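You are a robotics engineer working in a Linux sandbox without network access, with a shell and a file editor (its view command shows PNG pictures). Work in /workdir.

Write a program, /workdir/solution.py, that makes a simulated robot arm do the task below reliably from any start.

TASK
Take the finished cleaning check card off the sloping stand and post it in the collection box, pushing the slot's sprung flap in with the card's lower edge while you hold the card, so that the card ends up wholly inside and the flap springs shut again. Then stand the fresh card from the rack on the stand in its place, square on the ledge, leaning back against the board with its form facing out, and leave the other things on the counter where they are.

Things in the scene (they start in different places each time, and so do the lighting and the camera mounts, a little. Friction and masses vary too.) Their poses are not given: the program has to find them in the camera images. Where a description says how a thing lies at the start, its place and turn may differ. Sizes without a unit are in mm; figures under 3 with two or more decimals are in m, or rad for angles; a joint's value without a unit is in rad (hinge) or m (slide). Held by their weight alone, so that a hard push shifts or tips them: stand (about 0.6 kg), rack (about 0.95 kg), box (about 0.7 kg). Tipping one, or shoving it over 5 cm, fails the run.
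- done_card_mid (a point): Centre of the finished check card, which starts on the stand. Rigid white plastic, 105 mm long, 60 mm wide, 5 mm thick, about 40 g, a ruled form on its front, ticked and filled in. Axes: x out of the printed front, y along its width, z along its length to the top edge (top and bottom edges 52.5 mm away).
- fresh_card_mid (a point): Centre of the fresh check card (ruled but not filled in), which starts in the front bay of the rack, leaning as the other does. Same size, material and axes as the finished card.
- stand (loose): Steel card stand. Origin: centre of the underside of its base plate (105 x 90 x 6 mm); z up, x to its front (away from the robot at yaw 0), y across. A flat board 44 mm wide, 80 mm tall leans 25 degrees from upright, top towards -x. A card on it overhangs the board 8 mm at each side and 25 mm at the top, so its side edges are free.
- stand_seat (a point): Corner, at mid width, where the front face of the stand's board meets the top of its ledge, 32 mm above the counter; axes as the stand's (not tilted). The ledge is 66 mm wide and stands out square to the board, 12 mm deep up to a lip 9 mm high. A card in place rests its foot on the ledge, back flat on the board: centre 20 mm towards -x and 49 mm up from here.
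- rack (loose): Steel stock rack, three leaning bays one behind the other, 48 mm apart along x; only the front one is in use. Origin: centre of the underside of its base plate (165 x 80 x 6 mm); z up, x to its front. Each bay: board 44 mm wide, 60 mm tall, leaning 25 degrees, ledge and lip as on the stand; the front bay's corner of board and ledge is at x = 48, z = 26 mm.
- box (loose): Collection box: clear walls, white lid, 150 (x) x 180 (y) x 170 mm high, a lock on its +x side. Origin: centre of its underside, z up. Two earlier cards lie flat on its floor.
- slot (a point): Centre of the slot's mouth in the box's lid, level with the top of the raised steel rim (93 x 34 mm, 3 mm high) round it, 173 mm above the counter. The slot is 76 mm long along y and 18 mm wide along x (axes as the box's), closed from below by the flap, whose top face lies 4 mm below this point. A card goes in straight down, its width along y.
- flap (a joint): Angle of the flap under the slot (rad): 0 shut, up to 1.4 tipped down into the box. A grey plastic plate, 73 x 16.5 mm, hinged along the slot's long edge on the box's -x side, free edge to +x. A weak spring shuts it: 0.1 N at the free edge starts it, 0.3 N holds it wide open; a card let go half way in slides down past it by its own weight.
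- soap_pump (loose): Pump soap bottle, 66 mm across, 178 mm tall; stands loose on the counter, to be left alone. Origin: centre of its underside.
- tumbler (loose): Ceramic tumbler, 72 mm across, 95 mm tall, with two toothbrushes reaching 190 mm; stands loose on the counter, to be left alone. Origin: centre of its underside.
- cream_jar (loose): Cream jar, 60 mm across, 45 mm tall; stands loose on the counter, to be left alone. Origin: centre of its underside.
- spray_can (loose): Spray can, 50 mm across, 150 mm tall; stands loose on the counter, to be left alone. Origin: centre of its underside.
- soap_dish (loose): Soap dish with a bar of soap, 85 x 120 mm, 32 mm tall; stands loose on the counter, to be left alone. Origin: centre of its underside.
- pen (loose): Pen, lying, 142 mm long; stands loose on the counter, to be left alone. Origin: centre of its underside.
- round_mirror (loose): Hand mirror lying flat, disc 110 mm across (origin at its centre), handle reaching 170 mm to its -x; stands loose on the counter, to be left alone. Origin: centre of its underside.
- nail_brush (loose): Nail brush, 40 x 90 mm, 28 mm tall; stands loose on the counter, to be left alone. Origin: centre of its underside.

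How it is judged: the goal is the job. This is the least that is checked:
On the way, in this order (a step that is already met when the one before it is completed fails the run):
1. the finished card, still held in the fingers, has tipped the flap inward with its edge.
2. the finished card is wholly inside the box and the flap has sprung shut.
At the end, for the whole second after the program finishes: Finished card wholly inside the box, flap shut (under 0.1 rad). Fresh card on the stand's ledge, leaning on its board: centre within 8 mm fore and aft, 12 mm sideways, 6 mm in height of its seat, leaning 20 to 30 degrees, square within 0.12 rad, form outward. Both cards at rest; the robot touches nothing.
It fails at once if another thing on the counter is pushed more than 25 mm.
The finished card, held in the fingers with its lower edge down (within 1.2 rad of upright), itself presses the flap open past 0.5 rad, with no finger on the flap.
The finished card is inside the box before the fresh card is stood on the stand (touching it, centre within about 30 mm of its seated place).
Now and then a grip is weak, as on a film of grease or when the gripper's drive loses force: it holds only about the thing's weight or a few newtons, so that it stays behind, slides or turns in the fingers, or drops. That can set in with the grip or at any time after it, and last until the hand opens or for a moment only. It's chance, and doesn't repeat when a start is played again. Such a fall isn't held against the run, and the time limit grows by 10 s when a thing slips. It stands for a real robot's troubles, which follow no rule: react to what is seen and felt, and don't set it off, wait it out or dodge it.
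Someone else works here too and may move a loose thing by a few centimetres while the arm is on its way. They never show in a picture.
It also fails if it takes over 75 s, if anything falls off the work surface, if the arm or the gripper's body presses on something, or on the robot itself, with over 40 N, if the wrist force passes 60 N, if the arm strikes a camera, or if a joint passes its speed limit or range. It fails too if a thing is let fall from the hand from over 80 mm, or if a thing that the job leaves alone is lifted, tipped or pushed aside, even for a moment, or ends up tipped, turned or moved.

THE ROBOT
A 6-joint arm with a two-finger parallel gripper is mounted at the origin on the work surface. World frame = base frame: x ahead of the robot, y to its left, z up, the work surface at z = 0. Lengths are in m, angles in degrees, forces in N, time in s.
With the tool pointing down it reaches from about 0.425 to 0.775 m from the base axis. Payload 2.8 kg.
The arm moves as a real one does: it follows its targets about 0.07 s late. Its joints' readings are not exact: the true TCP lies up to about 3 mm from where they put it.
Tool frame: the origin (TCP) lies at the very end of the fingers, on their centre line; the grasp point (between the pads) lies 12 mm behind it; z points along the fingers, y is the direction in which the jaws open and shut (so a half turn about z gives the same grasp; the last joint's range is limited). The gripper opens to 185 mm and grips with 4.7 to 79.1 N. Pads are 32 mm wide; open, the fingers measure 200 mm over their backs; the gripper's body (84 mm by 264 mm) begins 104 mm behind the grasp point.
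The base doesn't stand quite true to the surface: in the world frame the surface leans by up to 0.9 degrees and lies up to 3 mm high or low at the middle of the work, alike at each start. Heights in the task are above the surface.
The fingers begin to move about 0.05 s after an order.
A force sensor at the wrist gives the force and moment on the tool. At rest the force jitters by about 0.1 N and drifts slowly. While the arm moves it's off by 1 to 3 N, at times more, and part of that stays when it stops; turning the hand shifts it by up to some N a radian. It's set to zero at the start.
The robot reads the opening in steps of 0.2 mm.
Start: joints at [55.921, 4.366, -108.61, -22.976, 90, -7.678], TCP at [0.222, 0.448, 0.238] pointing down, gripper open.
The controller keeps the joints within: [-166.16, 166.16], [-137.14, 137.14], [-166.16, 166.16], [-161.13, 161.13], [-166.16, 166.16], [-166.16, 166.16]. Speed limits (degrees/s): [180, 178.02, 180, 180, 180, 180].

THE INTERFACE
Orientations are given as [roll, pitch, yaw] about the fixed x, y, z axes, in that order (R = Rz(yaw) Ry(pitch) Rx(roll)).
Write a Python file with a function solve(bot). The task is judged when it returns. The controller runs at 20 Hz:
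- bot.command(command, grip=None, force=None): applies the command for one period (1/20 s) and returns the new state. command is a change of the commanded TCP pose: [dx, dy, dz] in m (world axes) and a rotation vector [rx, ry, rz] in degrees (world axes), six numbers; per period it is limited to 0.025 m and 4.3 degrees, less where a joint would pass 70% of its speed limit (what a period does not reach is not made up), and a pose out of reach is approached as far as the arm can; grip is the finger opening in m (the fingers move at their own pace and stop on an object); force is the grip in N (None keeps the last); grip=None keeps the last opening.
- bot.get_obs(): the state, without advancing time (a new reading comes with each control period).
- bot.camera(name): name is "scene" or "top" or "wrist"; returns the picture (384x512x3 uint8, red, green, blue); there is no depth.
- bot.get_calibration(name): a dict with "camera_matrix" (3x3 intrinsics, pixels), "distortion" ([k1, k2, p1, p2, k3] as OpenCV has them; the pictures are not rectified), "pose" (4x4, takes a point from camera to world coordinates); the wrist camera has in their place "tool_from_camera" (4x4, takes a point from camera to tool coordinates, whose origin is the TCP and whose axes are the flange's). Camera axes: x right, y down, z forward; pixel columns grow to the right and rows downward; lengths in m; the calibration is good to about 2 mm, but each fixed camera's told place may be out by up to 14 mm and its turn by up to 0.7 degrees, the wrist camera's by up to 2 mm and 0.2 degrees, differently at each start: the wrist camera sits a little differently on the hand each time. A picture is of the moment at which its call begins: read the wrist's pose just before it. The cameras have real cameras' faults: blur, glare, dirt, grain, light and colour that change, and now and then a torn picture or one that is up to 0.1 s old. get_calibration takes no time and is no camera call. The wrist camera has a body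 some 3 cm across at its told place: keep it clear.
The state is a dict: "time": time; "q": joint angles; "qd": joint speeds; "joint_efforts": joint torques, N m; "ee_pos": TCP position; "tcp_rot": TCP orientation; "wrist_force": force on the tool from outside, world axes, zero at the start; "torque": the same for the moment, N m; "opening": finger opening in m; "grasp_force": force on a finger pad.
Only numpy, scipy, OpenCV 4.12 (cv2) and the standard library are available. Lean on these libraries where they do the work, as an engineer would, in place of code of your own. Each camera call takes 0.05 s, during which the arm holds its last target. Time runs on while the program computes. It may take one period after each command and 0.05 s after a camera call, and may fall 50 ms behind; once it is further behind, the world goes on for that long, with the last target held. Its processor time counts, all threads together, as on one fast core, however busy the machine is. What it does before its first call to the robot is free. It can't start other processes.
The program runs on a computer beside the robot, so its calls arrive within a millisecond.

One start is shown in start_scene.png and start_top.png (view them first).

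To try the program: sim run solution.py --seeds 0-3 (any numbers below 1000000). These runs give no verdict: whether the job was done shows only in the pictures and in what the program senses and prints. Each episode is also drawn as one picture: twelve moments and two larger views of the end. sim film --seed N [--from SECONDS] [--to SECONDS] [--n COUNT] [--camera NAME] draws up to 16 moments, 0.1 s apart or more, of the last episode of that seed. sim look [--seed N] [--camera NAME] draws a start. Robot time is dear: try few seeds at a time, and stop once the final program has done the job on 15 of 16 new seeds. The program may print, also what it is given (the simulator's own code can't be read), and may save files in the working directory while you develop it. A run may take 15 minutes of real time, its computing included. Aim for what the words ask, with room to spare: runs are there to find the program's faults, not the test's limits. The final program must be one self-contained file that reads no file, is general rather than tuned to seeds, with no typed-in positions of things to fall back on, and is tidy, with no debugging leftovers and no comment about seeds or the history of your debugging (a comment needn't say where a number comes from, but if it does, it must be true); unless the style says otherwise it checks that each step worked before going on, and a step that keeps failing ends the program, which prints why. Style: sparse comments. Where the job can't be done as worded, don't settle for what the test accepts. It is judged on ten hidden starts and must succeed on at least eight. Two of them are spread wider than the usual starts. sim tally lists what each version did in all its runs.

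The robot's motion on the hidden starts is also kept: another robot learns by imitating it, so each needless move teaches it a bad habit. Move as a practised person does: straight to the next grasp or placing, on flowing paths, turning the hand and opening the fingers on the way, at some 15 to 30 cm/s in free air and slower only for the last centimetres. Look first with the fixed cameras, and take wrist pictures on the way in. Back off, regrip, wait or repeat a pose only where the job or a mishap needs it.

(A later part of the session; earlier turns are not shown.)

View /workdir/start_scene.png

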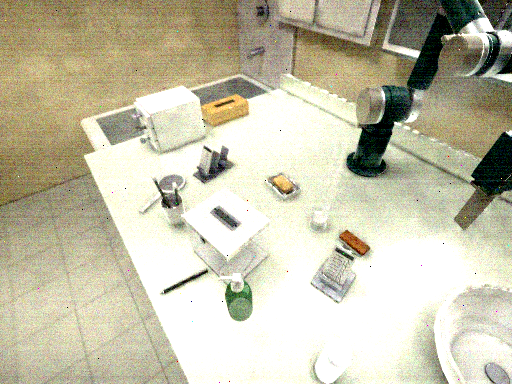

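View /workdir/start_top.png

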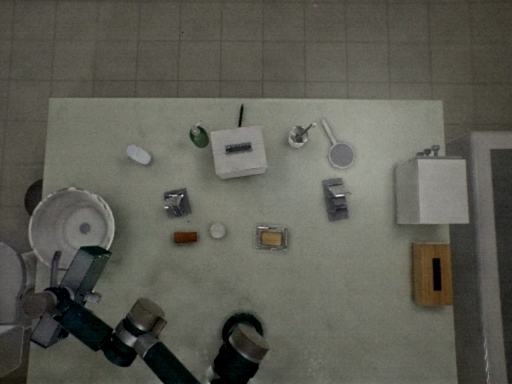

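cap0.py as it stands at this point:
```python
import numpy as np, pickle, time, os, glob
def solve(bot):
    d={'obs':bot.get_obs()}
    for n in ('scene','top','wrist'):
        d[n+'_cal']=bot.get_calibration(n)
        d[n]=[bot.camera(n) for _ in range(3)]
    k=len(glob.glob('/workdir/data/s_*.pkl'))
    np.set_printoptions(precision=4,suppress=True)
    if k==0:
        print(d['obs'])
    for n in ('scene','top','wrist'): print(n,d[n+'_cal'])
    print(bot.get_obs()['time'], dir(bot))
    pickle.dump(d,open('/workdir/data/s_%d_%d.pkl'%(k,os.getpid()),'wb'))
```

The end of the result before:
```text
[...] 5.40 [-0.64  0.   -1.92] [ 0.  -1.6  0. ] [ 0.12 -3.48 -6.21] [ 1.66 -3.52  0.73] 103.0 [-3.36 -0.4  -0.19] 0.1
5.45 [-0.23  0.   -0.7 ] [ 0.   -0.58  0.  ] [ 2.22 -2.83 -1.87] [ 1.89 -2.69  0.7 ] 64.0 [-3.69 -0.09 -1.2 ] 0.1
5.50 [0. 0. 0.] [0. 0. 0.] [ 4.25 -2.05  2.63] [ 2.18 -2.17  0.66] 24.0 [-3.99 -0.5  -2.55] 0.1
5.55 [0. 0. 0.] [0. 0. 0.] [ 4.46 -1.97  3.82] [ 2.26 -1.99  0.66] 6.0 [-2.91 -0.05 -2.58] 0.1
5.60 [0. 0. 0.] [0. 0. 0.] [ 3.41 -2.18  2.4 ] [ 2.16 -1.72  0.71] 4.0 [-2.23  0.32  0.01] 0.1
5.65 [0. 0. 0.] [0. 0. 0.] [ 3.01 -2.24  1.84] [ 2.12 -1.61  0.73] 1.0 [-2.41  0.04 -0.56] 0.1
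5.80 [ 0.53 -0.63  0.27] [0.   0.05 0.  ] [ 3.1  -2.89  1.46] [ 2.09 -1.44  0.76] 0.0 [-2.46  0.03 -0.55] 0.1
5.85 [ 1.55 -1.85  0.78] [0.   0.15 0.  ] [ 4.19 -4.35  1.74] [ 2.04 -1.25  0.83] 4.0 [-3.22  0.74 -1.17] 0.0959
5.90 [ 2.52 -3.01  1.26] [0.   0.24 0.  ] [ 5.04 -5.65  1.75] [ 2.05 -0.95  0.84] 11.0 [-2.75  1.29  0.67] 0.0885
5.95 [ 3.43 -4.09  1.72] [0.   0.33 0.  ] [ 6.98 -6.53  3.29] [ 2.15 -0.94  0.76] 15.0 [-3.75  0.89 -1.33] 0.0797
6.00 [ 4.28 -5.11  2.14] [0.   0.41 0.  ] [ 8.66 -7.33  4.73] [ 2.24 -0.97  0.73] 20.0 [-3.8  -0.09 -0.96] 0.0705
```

```bash
cd /workdir; cat > kin.py <<'E'
import pickle,numpy as np,itertools
from scipy.spatial.transform import Rotation as Ro
np.set_printoptions(precision=5,suppress=True,linewidth=200)
d=pickle.load(open('data/ex1.pkl','rb'))
L=d['log'];Q=np.radians([o['q'] for o in L]);P=np.array([o['ee_pos'] for o in L]);RR=Ro.from_euler('xyz',[o['tcp_rot'] for o in L],degrees=True)
def r(a,x): return Ro.from_euler(a,x)
best=[]
for s5,s6,ax in itertools.product((1,-1),(1,-1),('x','z')):
  for o4 in range(4):
   for o5 in range(4):
    for a6 in 'xyz':
     R=r('z',Q[:,0])*r('y',Q[:,1]-Q[:,2]+Q[:,3]+o4*np.pi/2)*r(ax,s5*Q[:,4]+o5*np.pi/2)*r(a6,s6*Q[:,5])
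     E=R.inv()*RR; m=E.mean(); best.append(((E*m.inv()).magnitude().max(),s5,s6,ax,o4,o5,a6,m.as_euler('xyz',degrees=True).round(1)))
best.sort(key=lambda b:b[0])
for b in best[:8]:print(b)
R1=r('z',Q[:,0]);R2=R1*r('y',Q[:,1]);R3=R1*r('y',Q[:,1]-Q[:,2]);R4=R1*r('y',Q[:,1]-Q[:,2]+Q[:,3])
cols=[np.tile([0,0,1.],(len(Q),1)),R1.apply([1,0,0]),R1.apply([0,1,0]),R2.apply([0,0,1]),R2.apply([1,0,0]),R3.apply([0,0,1]),R3.apply([1,0,0]),R4.apply([0,0,1]),R4.apply([1,0,0]),RR.apply([0,0,1])]
A=np.stack([c.ravel() for c in cols],1);x=np.linalg.lstsq(A,P.ravel(),rcond=None)[0];print(x,np.abs(A@x-P.ravel()).max())
E
python3 kin.py
```

```bash
cd /workdir; python3 -c "
import pickle,cv2,numpy as np
d=pickle.load(open('data/ex1.pkl','rb'))
im=[p[1][...,::-1] for p in d['pics']]
cr=[(1,130,110),(2,150,110),(3,150,90),(5,180,100),(7,190,140),(9,170,130),(10,170,90),(11,190,110),(8,170,120)]
o=[]
for k,x,y in cr:
    i=im[k][y:y+150,x:x+170]
    i=np.clip(255*(i/np.percentile(i,99))**.7,0,255).astype('u1')
    o.append(cv2.resize(i,None,fx=3.5,fy=3.5,interpolation=cv2.INTER_CUBIC))
cv2.imwrite('v.png',np.vstack([np.hstack(o[i:i+3]) for i in range(0,9,3)]))
"
```

View /workdir/v.png

```text
(np.float64(1.1683982927792433e-15), 1, -1, 'z', 0, 1, 'x', array([ -0., -90.,   0.]))
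(np.float64(1.2405169524308288e-15), -1, 1, 'x', 1, 1, 'z', array([  0.,   0., 180.]))
(np.float64(1.2754353105474704e-15), -1, -1, 'x', 1, 3, 'z', array([-180.,    0., -180.]))
(np.float64(1.3057767267185253e-15), -1, 1, 'x', 1, 2, 'y', array([  90.,    0., -180.]))
(np.float64(1.3171475596545826e-15), 1, 1, 'z', 0, 2, 'y', array([-90., -90.,   0.]))
(np.float64(1.320652171329408e-15), 1, -1, 'z', 0, 0, 'y', array([ 90., -90.,   0.]))
(np.float64(1.3895173839212878e-15), 1, 1, 'z', 0, 3, 'x', array([-180.,  -90.,    0.]))
(np.float64(1.454009593049008e-15), 1, 1, 'x', 3, 2, 'y', array([-90.,   0.,   0.]))
[ 0.26358 -0.       0.06682  0.36394 -0.       0.2775  -0.       0.21233 -0.       0.27965] 9.43689570931383e-16
<sys>:0: UserWarning: Gimbal lock detected. Setting third angle to zero since it is not possible to uniquely determine all angles.
```

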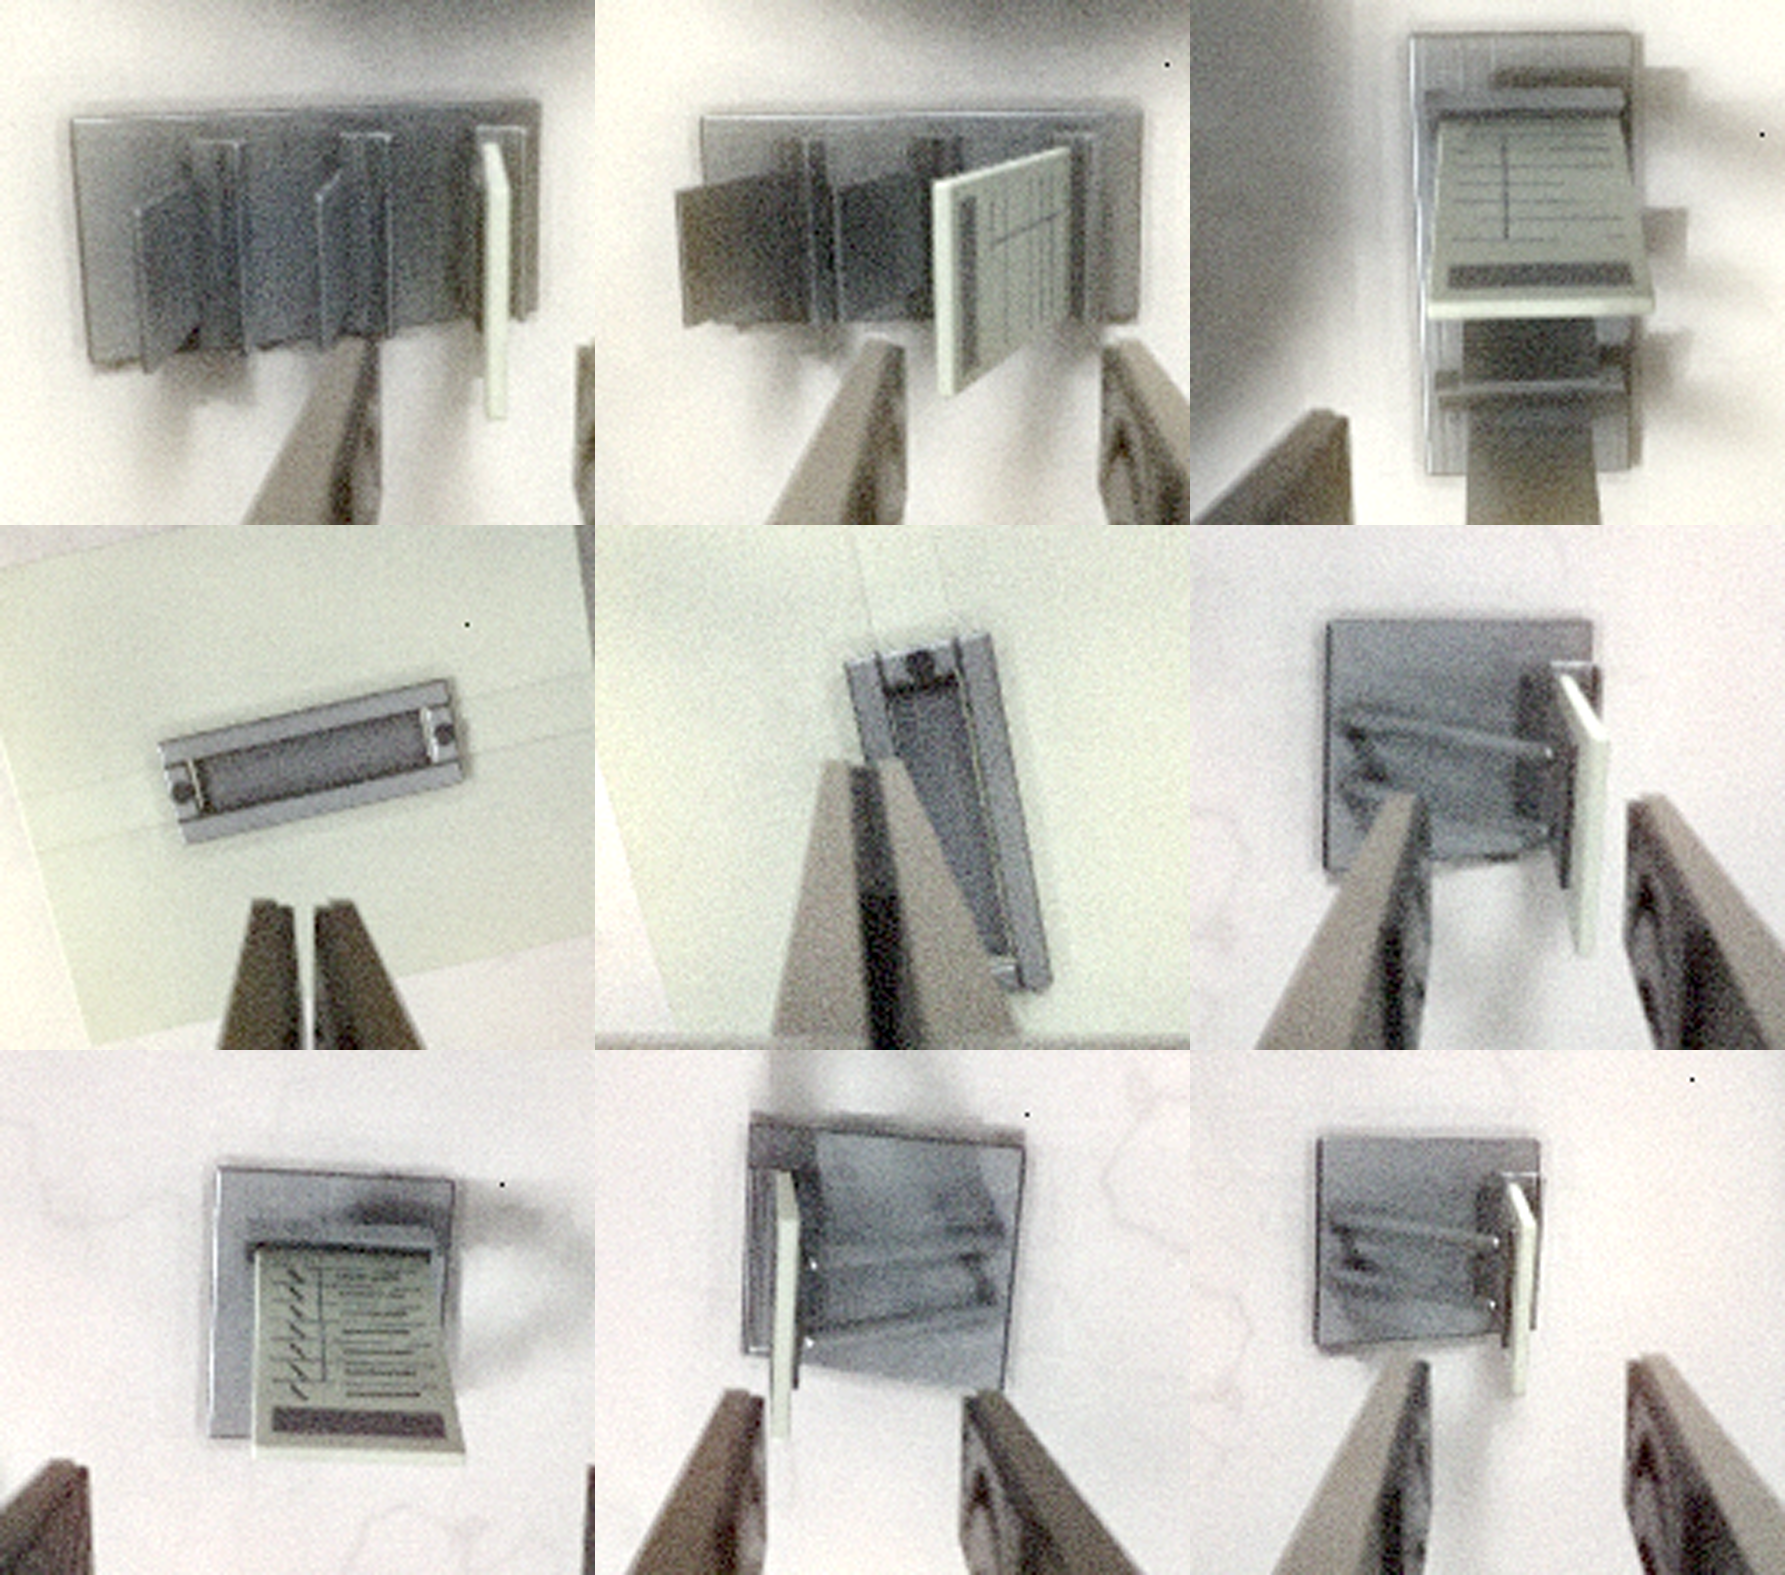

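```bash
cd /workdir; cat > cap0.py <<'E'
import numpy as np, pickle, zlib
def solve(bot):
    d={'obs':bot.get_obs()}
    for n in ('scene','top'):
        d[n+'_cal']=bot.get_calibration(n)
        d[n]=[bot.camera(n) for _ in range(2)]
    k='%08x'%zlib.crc32(d['top_cal']['pose'].tobytes())
    print('key',k)
    pickle.dump(d,open('/workdir/data/f_%s.pkl'%k,'wb'))
E
sim run cap0.py --seeds 2-21 | grep -E "^seed|key" | paste - - | awk '{gsub(":","",$2); print $2,$NF}' > keys.txt; while read s k; do mv data/f_$k.pkl data/start_$s.pkl; done < keys.txt; mv data/s_0_1082.pkl data/start_1.pkl; mv data/s_1_1081.pkl data/start_0.pkl; ls data
```

```text
ex1.pkl
start_0.pkl
start_1.pkl
start_10.pkl
start_11.pkl
start_12.pkl
start_13.pkl
start_14.pkl
start_15.pkl
start_16.pkl
start_17.pkl
start_18.pkl
start_19.pkl
start_2.pkl
start_20.pkl
start_21.pkl
start_3.pkl
start_4.pkl
start_5.pkl
start_6.pkl
start_7.pkl
start_8.pkl
start_9.pkl
```

```bash
cd /workdir; cat > vis.py <<'E'
import itertools

import cv2
import numpy as np
from scipy.spatial.transform import Rotation

cv2.setNumThreads(1)
MM = 1e-3


def pose(p=(0, 0, 0), yaw=0.0, lean=0.0):
    """Turned by yaw about z, then its top leant towards its own -x (degrees)."""
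    T = np.eye(4)
    T[:3, :3] = Rotation.from_euler("ZY", [yaw, -lean], degrees=True).as_matrix()
    T[:3, 3] = p
    return T


def shift(x=0.0, y=0.0, z=0.0):
    T = np.eye(4)
    T[:3, 3] = x, y, z
    return T


def inv(T):
    return np.linalg.inv(T)


def apply(T, points):
    return points @ T[:3, :3].T + T[:3, 3]


def offset(A, B):
    """Translation and rotation vector, in the outer axes, that take pose A to pose B."""
    return np.r_[B[:3, 3] - A[:3, 3], Rotation.from_matrix(B[:3, :3] @ A[:3, :3].T).as_rotvec()]


def moved(A, d):
    T = A.copy()
    T[:3, 3] += d[:3]
    T[:3, :3] = Rotation.from_rotvec(d[3:]).as_matrix() @ A[:3, :3]
    return T


def yaw_of(T):
    return np.degrees(np.arctan2(-T[0, 1], T[1, 1]))


class Block:
    """A cuboid (mm) in a frame, with the weights of its outline and of its inner edges."""

    def __init__(self, T, x, y, z, outline=0.0, inner=0.0, solid=True, spacing=8):
        lo, hi = np.array([x, y, z], float).T * MM
        self.T, self.half = T @ shift(*(lo + hi) / 2), (hi - lo) / 2
        self.outline, self.inner, self.solid, self.spacing = outline, inner, solid, spacing * MM

    def edges(self):
        """Rows of: point, tangent, the normals of the two faces, the two weights."""
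        axes, rows = self.T[:3, :3].T, []
        for i in range(3):
            j, k = (i + 1) % 3, (i + 2) % 3
            n = int(round(2 * self.half[i] / self.spacing))
            for a, b, s in itertools.product((-1, 1), (-1, 1), (np.arange(n) + 0.5) / max(n, 1)):
                p = (self.T[:3, 3] + (2 * s - 1) * self.half[i] * axes[i]
                     + a * self.half[j] * axes[j] + b * self.half[k] * axes[k])
                rows.append(np.r_[p, axes[i], a * axes[j], b * axes[k], self.outline, self.inner])
        return rows


class Solids:
    def __init__(self, placed):
        """placed: pairs of a pose and the blocks that go with it."""
        pairs = [(T @ b.T, b.half) for T, blocks in placed for b in blocks if b.solid]
        self.to_block = inv(np.array([T for T, _ in pairs]))
        self.half = np.array([h for _, h in pairs])[:, None] - 0.1 * MM

    def hide(self, points, eye):
        R, t = self.to_block[:, :3, :3].transpose(0, 2, 1), self.to_block[:, None, :3, 3]
        start, ray = points @ R + t, (eye - points) @ R + 1e-12
        a, b = (-self.half - start) / ray, (self.half - start) / ray
        enter, leave = np.minimum(a, b).max(2), np.maximum(a, b).min(2)
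        return ((enter < leave) & (leave > 0) & (enter < 1)).any(0)


class Shape:
    def __init__(self, blocks):
        self.blocks = blocks
        self.solids = Solids([(np.eye(4), blocks)])
        self.rows = np.array([r for b in blocks if b.outline or b.inner for r in b.edges()])

    def edges_seen(self, T, eye):
        """Points and tangents (in the world's axes, from the shape's origin) and their weights."""
        eye = apply(inv(T), eye)
        r = self.rows
        front = [((eye - r[:, :3]) * r[:, c:c + 3]).sum(1) > 0 for c in (6, 9)]
        weight = np.where(front[0] & front[1], r[:, 13], r[:, 12] * (front[0] | front[1]))
        r, weight = r[weight > 0], weight[weight > 0]
        keep = ~self.solids.hide(r[:, :3], eye)
        return r[keep, :3] @ T[:3, :3].T, r[keep, 3:6] @ T[:3, :3].T, weight[keep]


LEAN = 25.0
CARD_LENGTH, CARD_WIDTH, CARD_THICKNESS = 105 * MM, 60 * MM, 5 * MM
SLOT_HEIGHT = 173 * MM
ORIGIN = np.eye(4)
STAND_SEAT = pose((22 * MM, 0, 32 * MM), lean=LEAN)
RACK_SEAT = pose((48 * MM, 0, 26 * MM), lean=LEAN)
SEATED = shift(x=CARD_THICKNESS / 2, z=CARD_LENGTH / 2)


def card_blocks(T):
    return [Block(T, (-2.5, 2.5), (-30, 30), (-52.5, 52.5), 1.0, 0.4, spacing=7),
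            Block(T, (2.5, 2.55), (-25, 25), (36, 46), 0.8, solid=False, spacing=7)]


def bay_blocks(seat, height, weight):
    return [Block(seat, (-3, 0), (-22, 22), (0, height), weight),
            Block(seat, (-3, 14), (-33, 33), (-3, 0)),
            Block(seat, (12, 14), (-33, 33), (-3, 9), 0.3)]


STAND_BLOCKS = [Block(ORIGIN, (-52.5, 52.5), (-45, 45), (0, 6), 1.0)] + bay_blocks(STAND_SEAT, 80, 0.5)
RACK_BLOCKS = [Block(ORIGIN, (-82.5, 82.5), (-40, 40), (0, 6), 1.0)] + [
    b for i in range(3) for b in bay_blocks(shift(x=-48 * MM * i) @ RACK_SEAT, 60, 0.5)]
CARD = Shape(card_blocks(ORIGIN))
EMPTY_STAND = Shape(STAND_BLOCKS)
FULL_STAND = Shape(STAND_BLOCKS + card_blocks(STAND_SEAT @ SEATED))
FULL_RACK = Shape(RACK_BLOCKS + card_blocks(RACK_SEAT @ SEATED))
BOX = Shape([Block(ORIGIN, (-75, 75), (-90, 90), (169.9, 170), 0.6, spacing=14),
             Block(ORIGIN, (-17, 17), (-46.5, 46.5), (170, 173), 1.0, spacing=6),
             Block(ORIGIN, (-9, 9), (-38, 38), (173, 173.05), 0.3, solid=False)])


class Camera:
    def __init__(self, calibration):
        self.K = np.asarray(calibration["camera_matrix"], float)
        self.maps = cv2.initUndistortRectifyMap(self.K, np.asarray(calibration["distortion"], float),
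                                                None, self.K, (512, 384), cv2.CV_32FC1)
        self.mount = np.asarray(calibration.get("pose", calibration.get("tool_from_camera")), float)


class View:
    """A rectified picture, where it was taken from, and what stood in the way."""

    def __init__(self, camera, picture, T, blur, obstacles=None):
        self.eye, self.obstacles = T[:3, 3], obstacles
        self.P = camera.K @ inv(T)[:3]
        median = cv2.medianBlur(picture, 3)
        picture = np.where(cv2.absdiff(picture, median) > 60, median, picture)
        image = cv2.remap(picture.astype(np.float32), *camera.maps, cv2.INTER_LINEAR,
                          borderMode=cv2.BORDER_REPLICATE)
        self.image = cv2.GaussianBlur(image, (0, 0), blur)
        self.image /= cv2.blur(self.image, (41, 41)) + 0.3 * float(image[::8, ::8].mean()) + 1
        gx, gy = (cv2.Sobel(self.image, cv2.CV_32F, *d, scale=1 / 8) for d in ((1, 0), (0, 1)))
        xx, yy, xy = (cv2.transform(a * b, np.ones((1, 3))) for a, b in ((gx, gx), (gy, gy), (gx, gy)))
        power = xx + yy
        self.noise = max(float(np.sqrt(np.median(power[::4, ::4]))), 0.003)
        power = cv2.blur(power, (3, 3)) + (2.5 * self.noise) ** 2
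        self.direction = cv2.merge([(xx - yy) / power, 2 * xy / power])

    def project(self, points):
        h = points @ self.P[:, :3].T + self.P[:, 3]
        return h[:, :2] / h[:, 2:], h[:, 2]

    def edges(self, shape, T, clip=True):
        points, tangents, weight = shape.edges_seen(T, self.eye)
        world = points + T[:3, 3]
        px, depth = self.project(world)
        along = self.project(world + MM * tangents)[0] - px
        length = np.linalg.norm(along, axis=1)
        keep = (depth > 0.05) & (length * depth > 0.3 * MM * np.linalg.norm(self.P[0, :3]) * 0.7)
        if clip:
            keep &= (px > 5).all(1) & (px < (506, 378)).all(1)
            if self.obstacles is not None:
                keep &= ~self.obstacles.hide(world, self.eye)
        return points[keep], px[keep], along[keep] / length[keep, None], weight[keep]

    def scores(self, shape, poses, shifts, spread, count=90):
        """How well the shape's edges lie along the picture's, for each pose and each shift of it."""
        field = cv2.GaussianBlur(self.direction, (0, 0), spread) if spread else self.direction
        dh = (shifts @ self.P[:, :3].T).astype(np.float32)
        out = np.zeros((len(poses), len(shifts)), np.float32)
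        for i, T in enumerate(poses):
            points, _, along, weight = self.edges(shape, T, clip=False)
            if len(points) < 8:
                continue
            pick = np.linspace(0, len(points) - 1, min(count, len(points))).astype(int)
            (tx, ty), weight = along[pick].T, weight[pick] / weight[pick].sum()
            h = ((points[pick] + T[:3, 3]) @ self.P[:, :3].T + self.P[:, 3]).astype(np.float32)
            u, v, w = (dh[:, c, None] + h[:, c] for c in range(3))
            seen = cv2.remap(field, u / w, v / w, cv2.INTER_LINEAR)
            wanted = np.c_[ty * ty - tx * tx, -2 * tx * ty] * weight[:, None]
            out[i] = seen.reshape(len(shifts), -1) @ wanted.ravel().astype(np.float32)
        return out

    def fit(self, shape, T, prior, prior_info, reaches=(5, 3, 2, 2)):
        """Pull the shape's edges onto the picture's: pose, its information, share of edges met."""
        for reach in reaches:
            points, px, along, weight = self.edges(shape, T)
            if len(points) < 12:
                return T, np.zeros((6, 6)), 0.0
            normal = along[:, ::-1] * (1, -1)
            steps = np.arange(-reach - 1, reach + 1.1, 0.5)
            grid = (px[:, None, None] + normal[:, None, None] * steps[:, None]
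                    + along[:, None, None] * np.arange(-2, 3)[:, None, None])
            profile = cv2.remap(self.image, grid.reshape(len(px), -1, 2).astype(np.float32), None,
                                cv2.INTER_LINEAR, borderMode=cv2.BORDER_REPLICATE)
            profile = profile.reshape(len(px), 5, -1, 3).mean(1)
            slope = np.linalg.norm(profile[:, 2:] - profile[:, :-2], axis=2)
            left, mid, right, steps = slope[:, :-2], slope[:, 1:-1], slope[:, 2:], steps[2:-2]
            peaks = mid * (mid >= left) * (mid > right)
            best = np.arange(len(px)), (peaks * np.exp(-0.5 * (steps / reach) ** 2)).argmax(1)
            bend = np.maximum(2 * mid[best] - left[best] - right[best], 1e-9)
            error = steps[best[1]] + np.clip(0.25 * (right[best] - left[best]) / bend, -0.25, 0.25)
            clear = peaks[best] ** 2 / (peaks[best] ** 2 + (2 * self.noise) ** 2)
            depth = self.project(points + T[:3, 3])[1]
            J = (normal @ self.P[:2, :3] - (normal * px).sum(1)[:, None] * self.P[2, :3]) / depth[:, None]
            J = np.c_[J, np.cross(points, J)]
            d, pull = np.zeros(6), prior_info @ offset(T, prior)
            for scale in (0.5 * reach, 0.3 * reach, 0.3 * reach):
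                w = weight * clear / (1 + ((error - J @ d) / scale) ** 2) ** 2
                info = (J.T * w) @ J
                d = np.linalg.solve(info + prior_info, J.T @ (w * error) + pull)
            T = moved(T, d)
        met = weight * clear * (np.abs(error - J @ d) < 1.0)
        return T, info, float(met.sum() / weight.sum())


def grid(half_x, half_y, step):
    x, y = (np.arange(-round(h / step), round(h / step) + 1) * step for h in (half_x, half_y))
    return np.array(np.meshgrid(x, y, [0.0], indexing="ij")).reshape(3, -1).T


def information(xy, z, tilt, yaw):
    """From standard deviations in mm and degrees."""
    return np.diag(np.r_[np.array([xy, xy, z]) * MM, np.radians([tilt, tilt, yaw])] ** -2.0)
E
cat > dv.py <<'E'
import cv2,numpy as np
def overlay(view,img,items,scale=5,size=(150,130),cam=None):
    if cam is not None: img=cv2.remap(img,*cam.maps,cv2.INTER_LINEAR)
    pts=[view.edges(s,T) for s,T in items]
    allp=np.vstack([p[1] for p in pts]+[np.zeros((0,2))])
    c=(allp.min(0)+allp.max(0))/2 if len(allp) else np.array([256,192])
    x0=int(np.clip(c[0]-size[0]/2,0,512-size[0]));y0=int(np.clip(c[1]-size[1]/2,0,384-size[1]))
    i=img[y0:y0+size[1],x0:x0+size[0],::-1].astype(float)
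    i=np.clip(255*(i/max(np.percentile(i,99),1))**.7,0,255).astype('u1')
    i=cv2.resize(i,None,fx=scale,fy=scale,interpolation=cv2.INTER_CUBIC)
    for (_,px,al,w),col in zip(pts,[(0,0,255),(0,255,0),(255,0,0),(0,255,255)]*3):
        for p,a in zip(px,al):
            q=(p-[x0,y0]+.5)*scale-.5
            cv2.line(i,tuple(np.round((q-a*3)*16).astype(int)),tuple(np.round((q+a*3)*16).astype(int)),col,1,cv2.LINE_AA,4)
    return i
def sheet(ims,n,fn='v.png'):
    ims=list(ims)
    while len(ims)%n: ims.append(np.zeros_like(ims[0]))
    cv2.imwrite(fn,np.vstack([np.hstack(ims[i:i+n]) for i in range(0,len(ims),n)]))
E
cat > t1.py <<'E'
from vis import *; from dv import *; import pickle,time
np.set_printoptions(precision=2,suppress=True,linewidth=200)
d=pickle.load(open('data/ex1.pkl','rb'));cam=Camera(d['cal']['wrist'])
def tool(o):
    T=np.eye(4);T[:3,:3]=Rotation.from_euler('xyz',o['tcp_rot'],degrees=True).as_matrix();T[:3,3]=o['ee_pos'];return T
ims=[]
for k,(o,im,_) in enumerate(d['pics']):
    sh,c=(FULL_RACK,(.37,.33,0)) if k<5 else (BOX,(.626,.01,0)) if k<8 else (FULL_STAND,(.405,-.285,0))
    t=time.process_time()
    h=o['opening']*500
    ob=Solids([(tool(o),[Block(ORIGIN,(-18,18),(h-1,h+10),(-116,1)),Block(ORIGIN,(-18,18),(-h-10,-h+1),(-116,1)),Block(ORIGIN,(-44,44),(-132,132),(-190,-113))])])
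    v=View(cam,im,tool(o)@cam.mount,1.0,ob);t1=time.process_time()
    ps=[pose(c,y) for y in range(-18,19,6)];g=grid(.05,.05,.004)
    S=v.scores(sh,ps,g,1.2);i,j=np.unravel_index(S.argmax(),S.shape);t2=time.process_time()
    T=shift(*g[j])@ps[i]
    T,info,q=v.fit(sh,T,T,information(20,8,1,10));t3=time.process_time()
    print(k,'%.2f %.2f'%(S.max(),q),T[:3,3]*1e3,Rotation.from_matrix(T[:3,:3]).as_euler('xyz',degrees=True),np.diff([t,t1,t2,t3])*1e3,v.noise)
    ims.append(overlay(v,im,[(sh,T)],4,(150,130),cam))
sheet(ims,3)
E
OPENBLAS_NUM_THREADS=1 python3 t1.py
```

View /workdir/v.png

```text
0 0.58 0.69 [383.61 319.85  -2.63] [ 0.47 -0.62  0.68] [17.46 10.17  6.75] 0.017263518646359444
1 0.53 0.67 [383.47 320.63  -2.53] [ 0.1  -0.63  0.45] [14.89 13.43  8.15] 0.017596030607819557
2 0.60 0.70 [383.55 317.18  -2.56] [-0.47 -0.7   0.6 ] [11.52 13.69  9.2 ] 0.016062086448073387
3 0.54 0.71 [384.47 322.02   6.09] [-0.33 -0.5   0.71] [12.17 13.14  7.98] 0.017659174278378487
4 0.55 0.70 [383.06 321.59   0.31] [ 0.07 -0.63  0.41] [10.83 13.79  7.07] 0.015794897451996803
5 0.47 0.76 [639.27 -10.99   3.21] [ 0.08  0.1  12.51] [14.33 10.6   5.25] 0.017027461901307106
6 0.40 0.61 [638.35 -14.63   6.55] [ 0.06 -0.   12.58] [12.05 10.34  5.65] 0.015254676342010498
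7 0.39 0.52 [637.62 -10.99   1.61] [ 0.    0.02 12.46] [11.24 12.05  4.82] 0.014353972859680653
8 0.62 0.70 [ 412.52 -307.61   -5.63] [-0.01  0.28 -3.25] [14.82 14.    6.18] 0.016022035852074623
9 0.51 0.76 [ 413.47 -310.31   -0.82] [-0.05  0.4  -3.32] [13.54 12.83  5.05] 0.01545060332864523
10 0.61 0.75 [ 414.31 -306.2    -1.66] [-0.87 -0.43 -2.91] [11.79 11.24  6.36] 0.01194294635206461
11 0.63 0.78 [ 416.94 -303.67   -6.73] [ 0.42 -0.46 -2.77] [11.64 11.93  5.23] 0.012728867121040821
```

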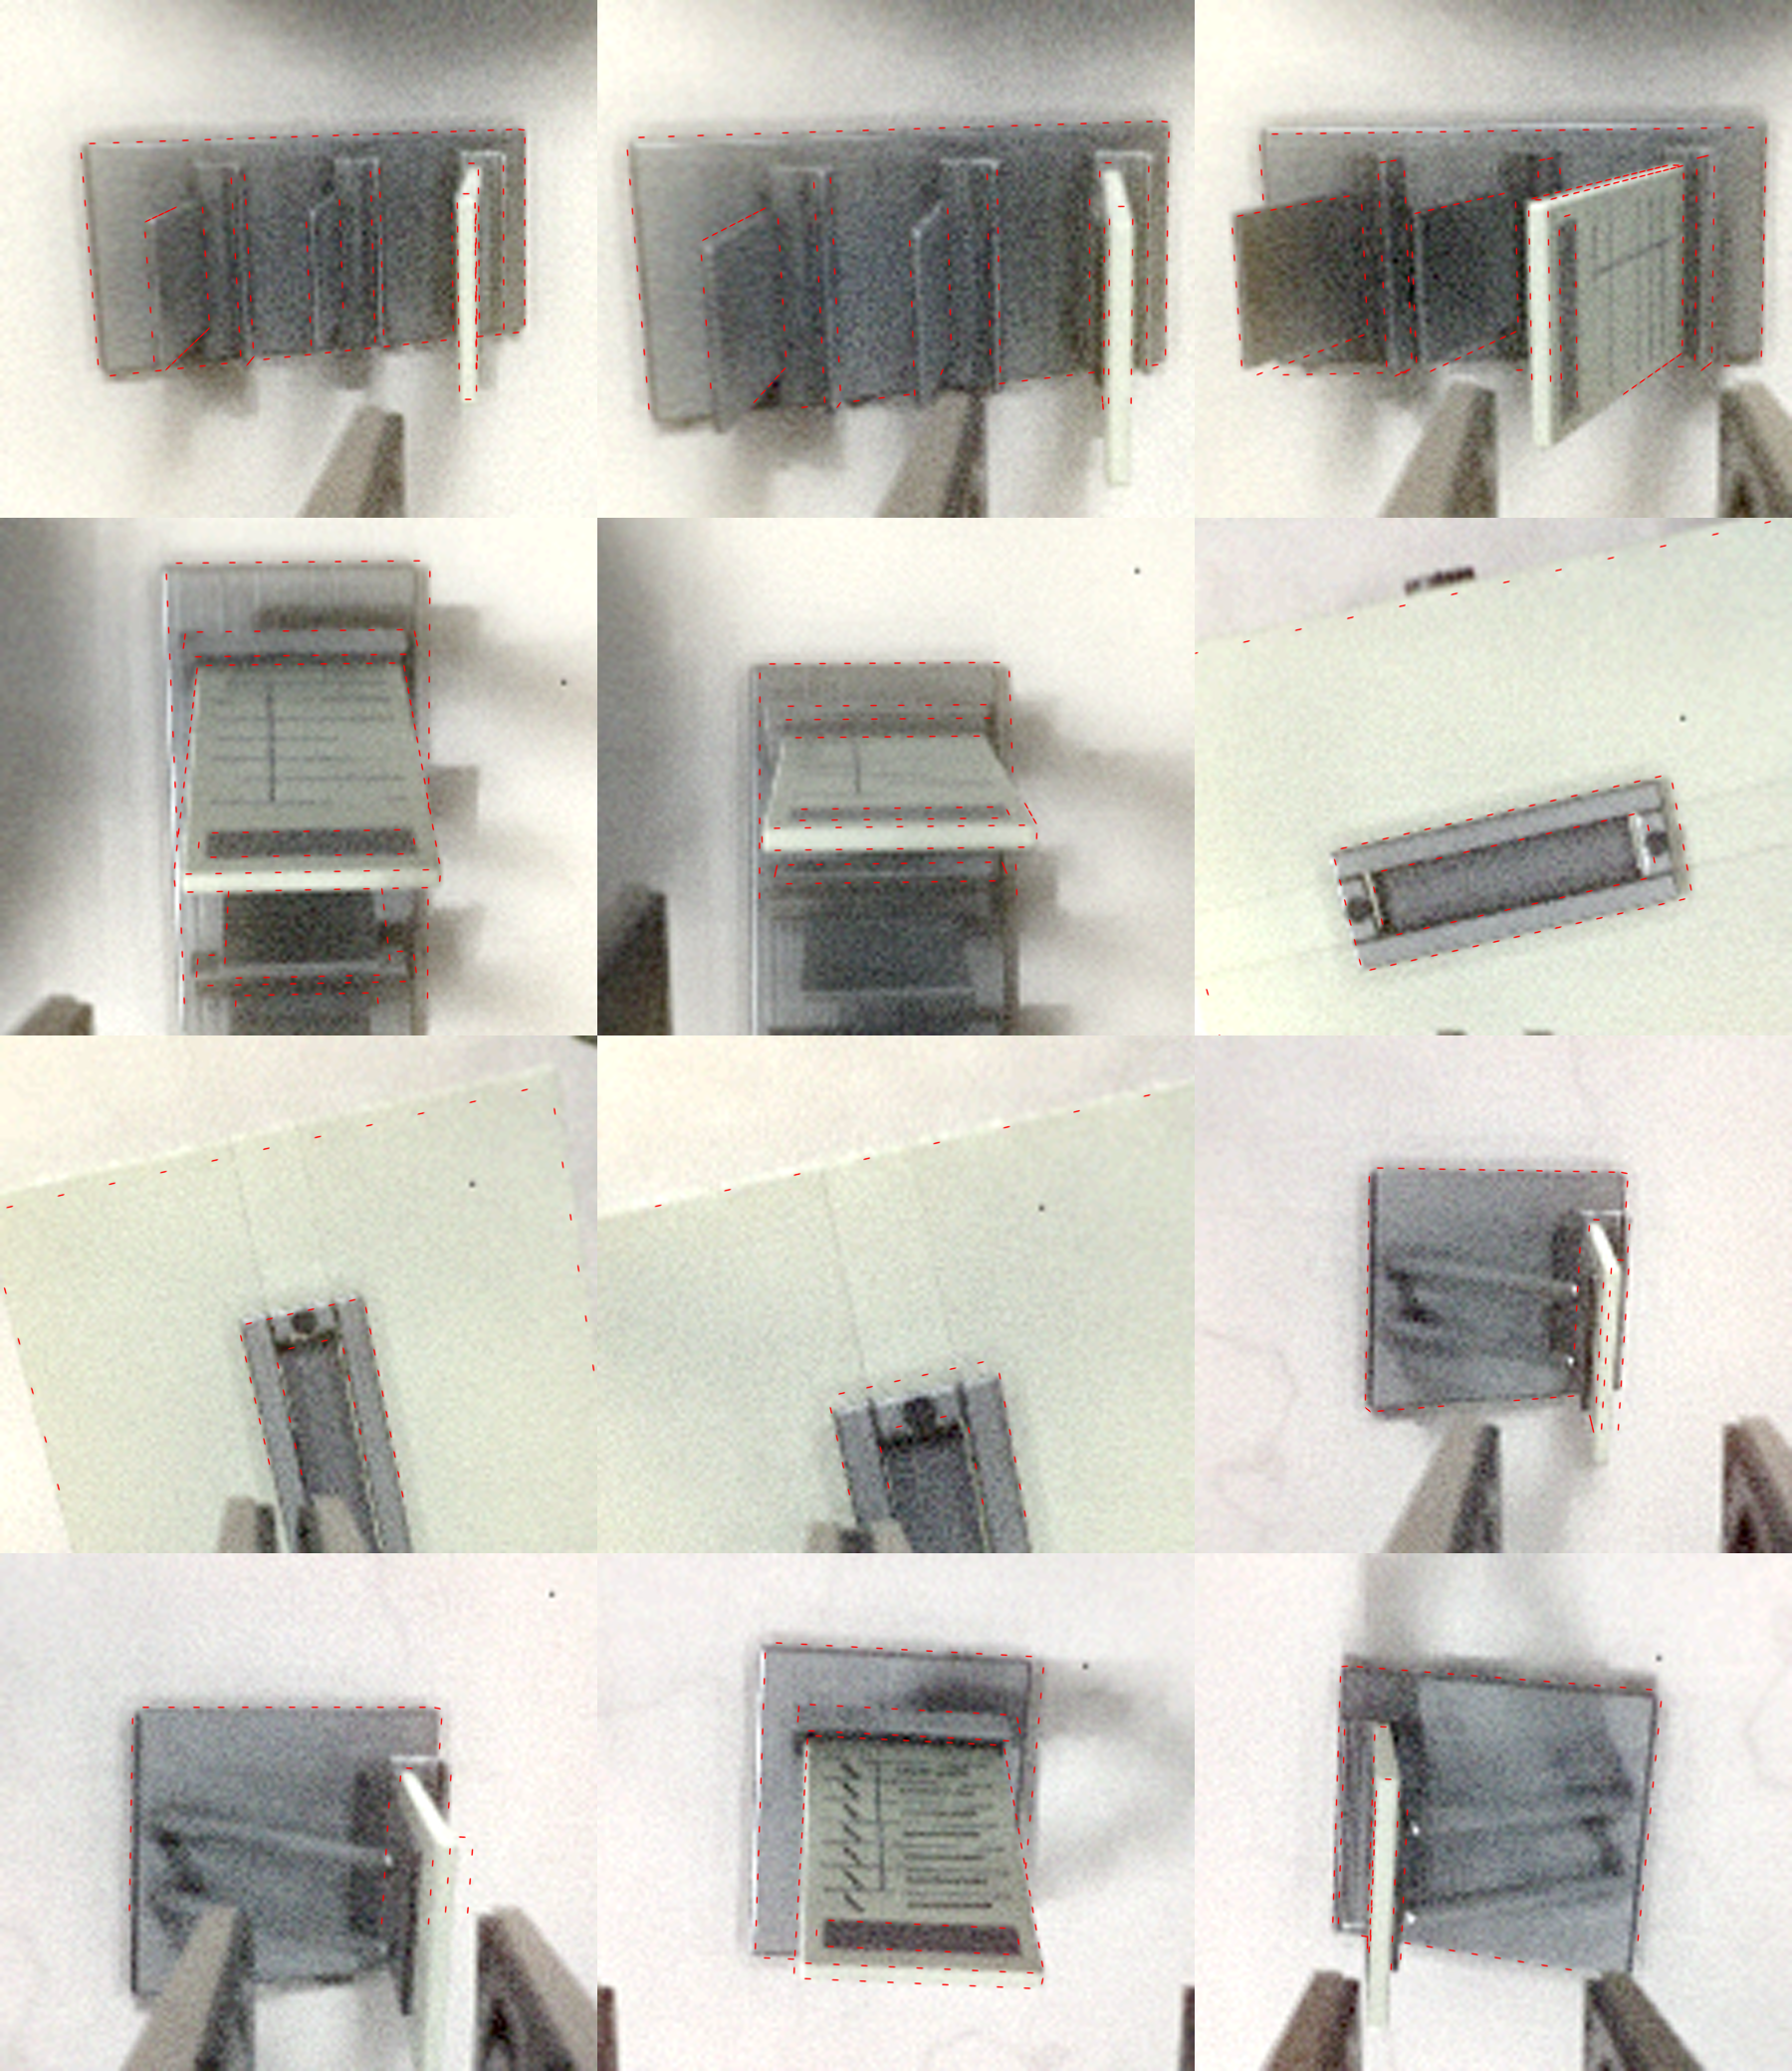

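```bash
cd /workdir; cat > t2.py <<'E'
from vis import *; from dv import *; import pickle,time
np.set_printoptions(precision=2,suppress=True,linewidth=200)
d=pickle.load(open('data/ex1.pkl','rb'));cam=Camera(d['cal']['wrist'])
def tool(o):
    T=np.eye(4);T[:3,:3]=Rotation.from_euler('xyz',o['tcp_rot'],degrees=True).as_matrix();T[:3,3]=o['ee_pos'];return T
V=[View(cam,im,tool(o)@cam.mount,1.0) for o,im,_ in d['pics']]
for sx in range(16,24):
    seat=pose((sx*MM,0,.032),lean=25)
    sh=Shape([Block(ORIGIN, (-52.5, 52.5), (-45, 45), (0, 6), 1.0)] + bay_blocks(seat, 80, 0.5)+card_blocks(seat@SEATED))
    r=[]
    for k in range(8,12):
        T=pose((.4135,-.3075,-.003),-3);v=V[k]
        g=grid(.008,.008,.001);T=shift(*g[v.scores(sh,[T],g,0).argmax()])@T
        T,_,q=v.fit(sh,T,T,information(20,3,.2,10),(2,2,2));r+=[q,float(v.scores(sh,[T],np.zeros((1,3)),0,300)[0,0])]
    print(sx,np.array(r),np.mean(r))
# rectified card faces
o=[]
for k,T in ((3,pose((.38447,.32202,.006),.7)@RACK_SEAT@SEATED),(10,pose((.4143,-.3062,-.0017),-2.9)@STAND_SEAT@SEATED)):
    v=V[k];T,_,q=v.fit(CARD,T,T,information(5,5,2,3));print(q)
    y,z=np.meshgrid(np.arange(-40,40,1/6),np.arange(60,-60,-1/6))
    px=v.project(apply(T,np.c_[np.full(y.size,2.5),y.ravel(),z.ravel()]*MM))[0].reshape(*y.shape,2).astype('f4')
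    im=cv2.remap(cv2.remap(d['pics'][k][1].astype('f4'),*cam.maps,1),px,None,cv2.INTER_CUBIC);im=np.clip(im/np.percentile(im,99)*255,0,255).astype('u1')
    for zz in range(-50,60,10): cv2.putText(im,str(zz),(0,(60-zz)*6+4),0,.4,(0,0,255));cv2.line(im,(30,(60-zz)*6),(70,(60-zz)*6),(0,0,255))
    for yy in range(-30,40,10): cv2.line(im,((40+yy)*6,0),((40+yy)*6,60),(0,0,255))
    o.append(im)
sheet(o,2)
E
OPENBLAS_NUM_THREADS=1 python3 t2.py
```

View /workdir/v.png

```text
16 [0.49 0.74 0.61 0.67 0.63 0.81 0.64 0.72] 0.6636230637171727
17 [0.61 0.79 0.59 0.65 0.62 0.82 0.48 0.75] 0.6654072223163685
18 [0.62 0.81 0.66 0.65 0.65 0.85 0.61 0.83] 0.7099401673523472
19 [0.57 0.83 0.67 0.72 0.75 0.89 0.69 0.89] 0.7508912224445182
20 [0.66 0.87 0.65 0.72 0.76 0.9  0.7  0.94] 0.7756053751923555
21 [0.73 0.89 0.72 0.73 0.71 0.88 0.75 0.9 ] 0.789231365021152
22 [0.69 0.91 0.72 0.73 0.71 0.85 0.63 0.84] 0.759847726169525
23 [0.69 0.91 0.54 0.61 0.66 0.83 0.56 0.8 ] 0.6985141576972878
0.7512116581201556
0.8761085334469328
```

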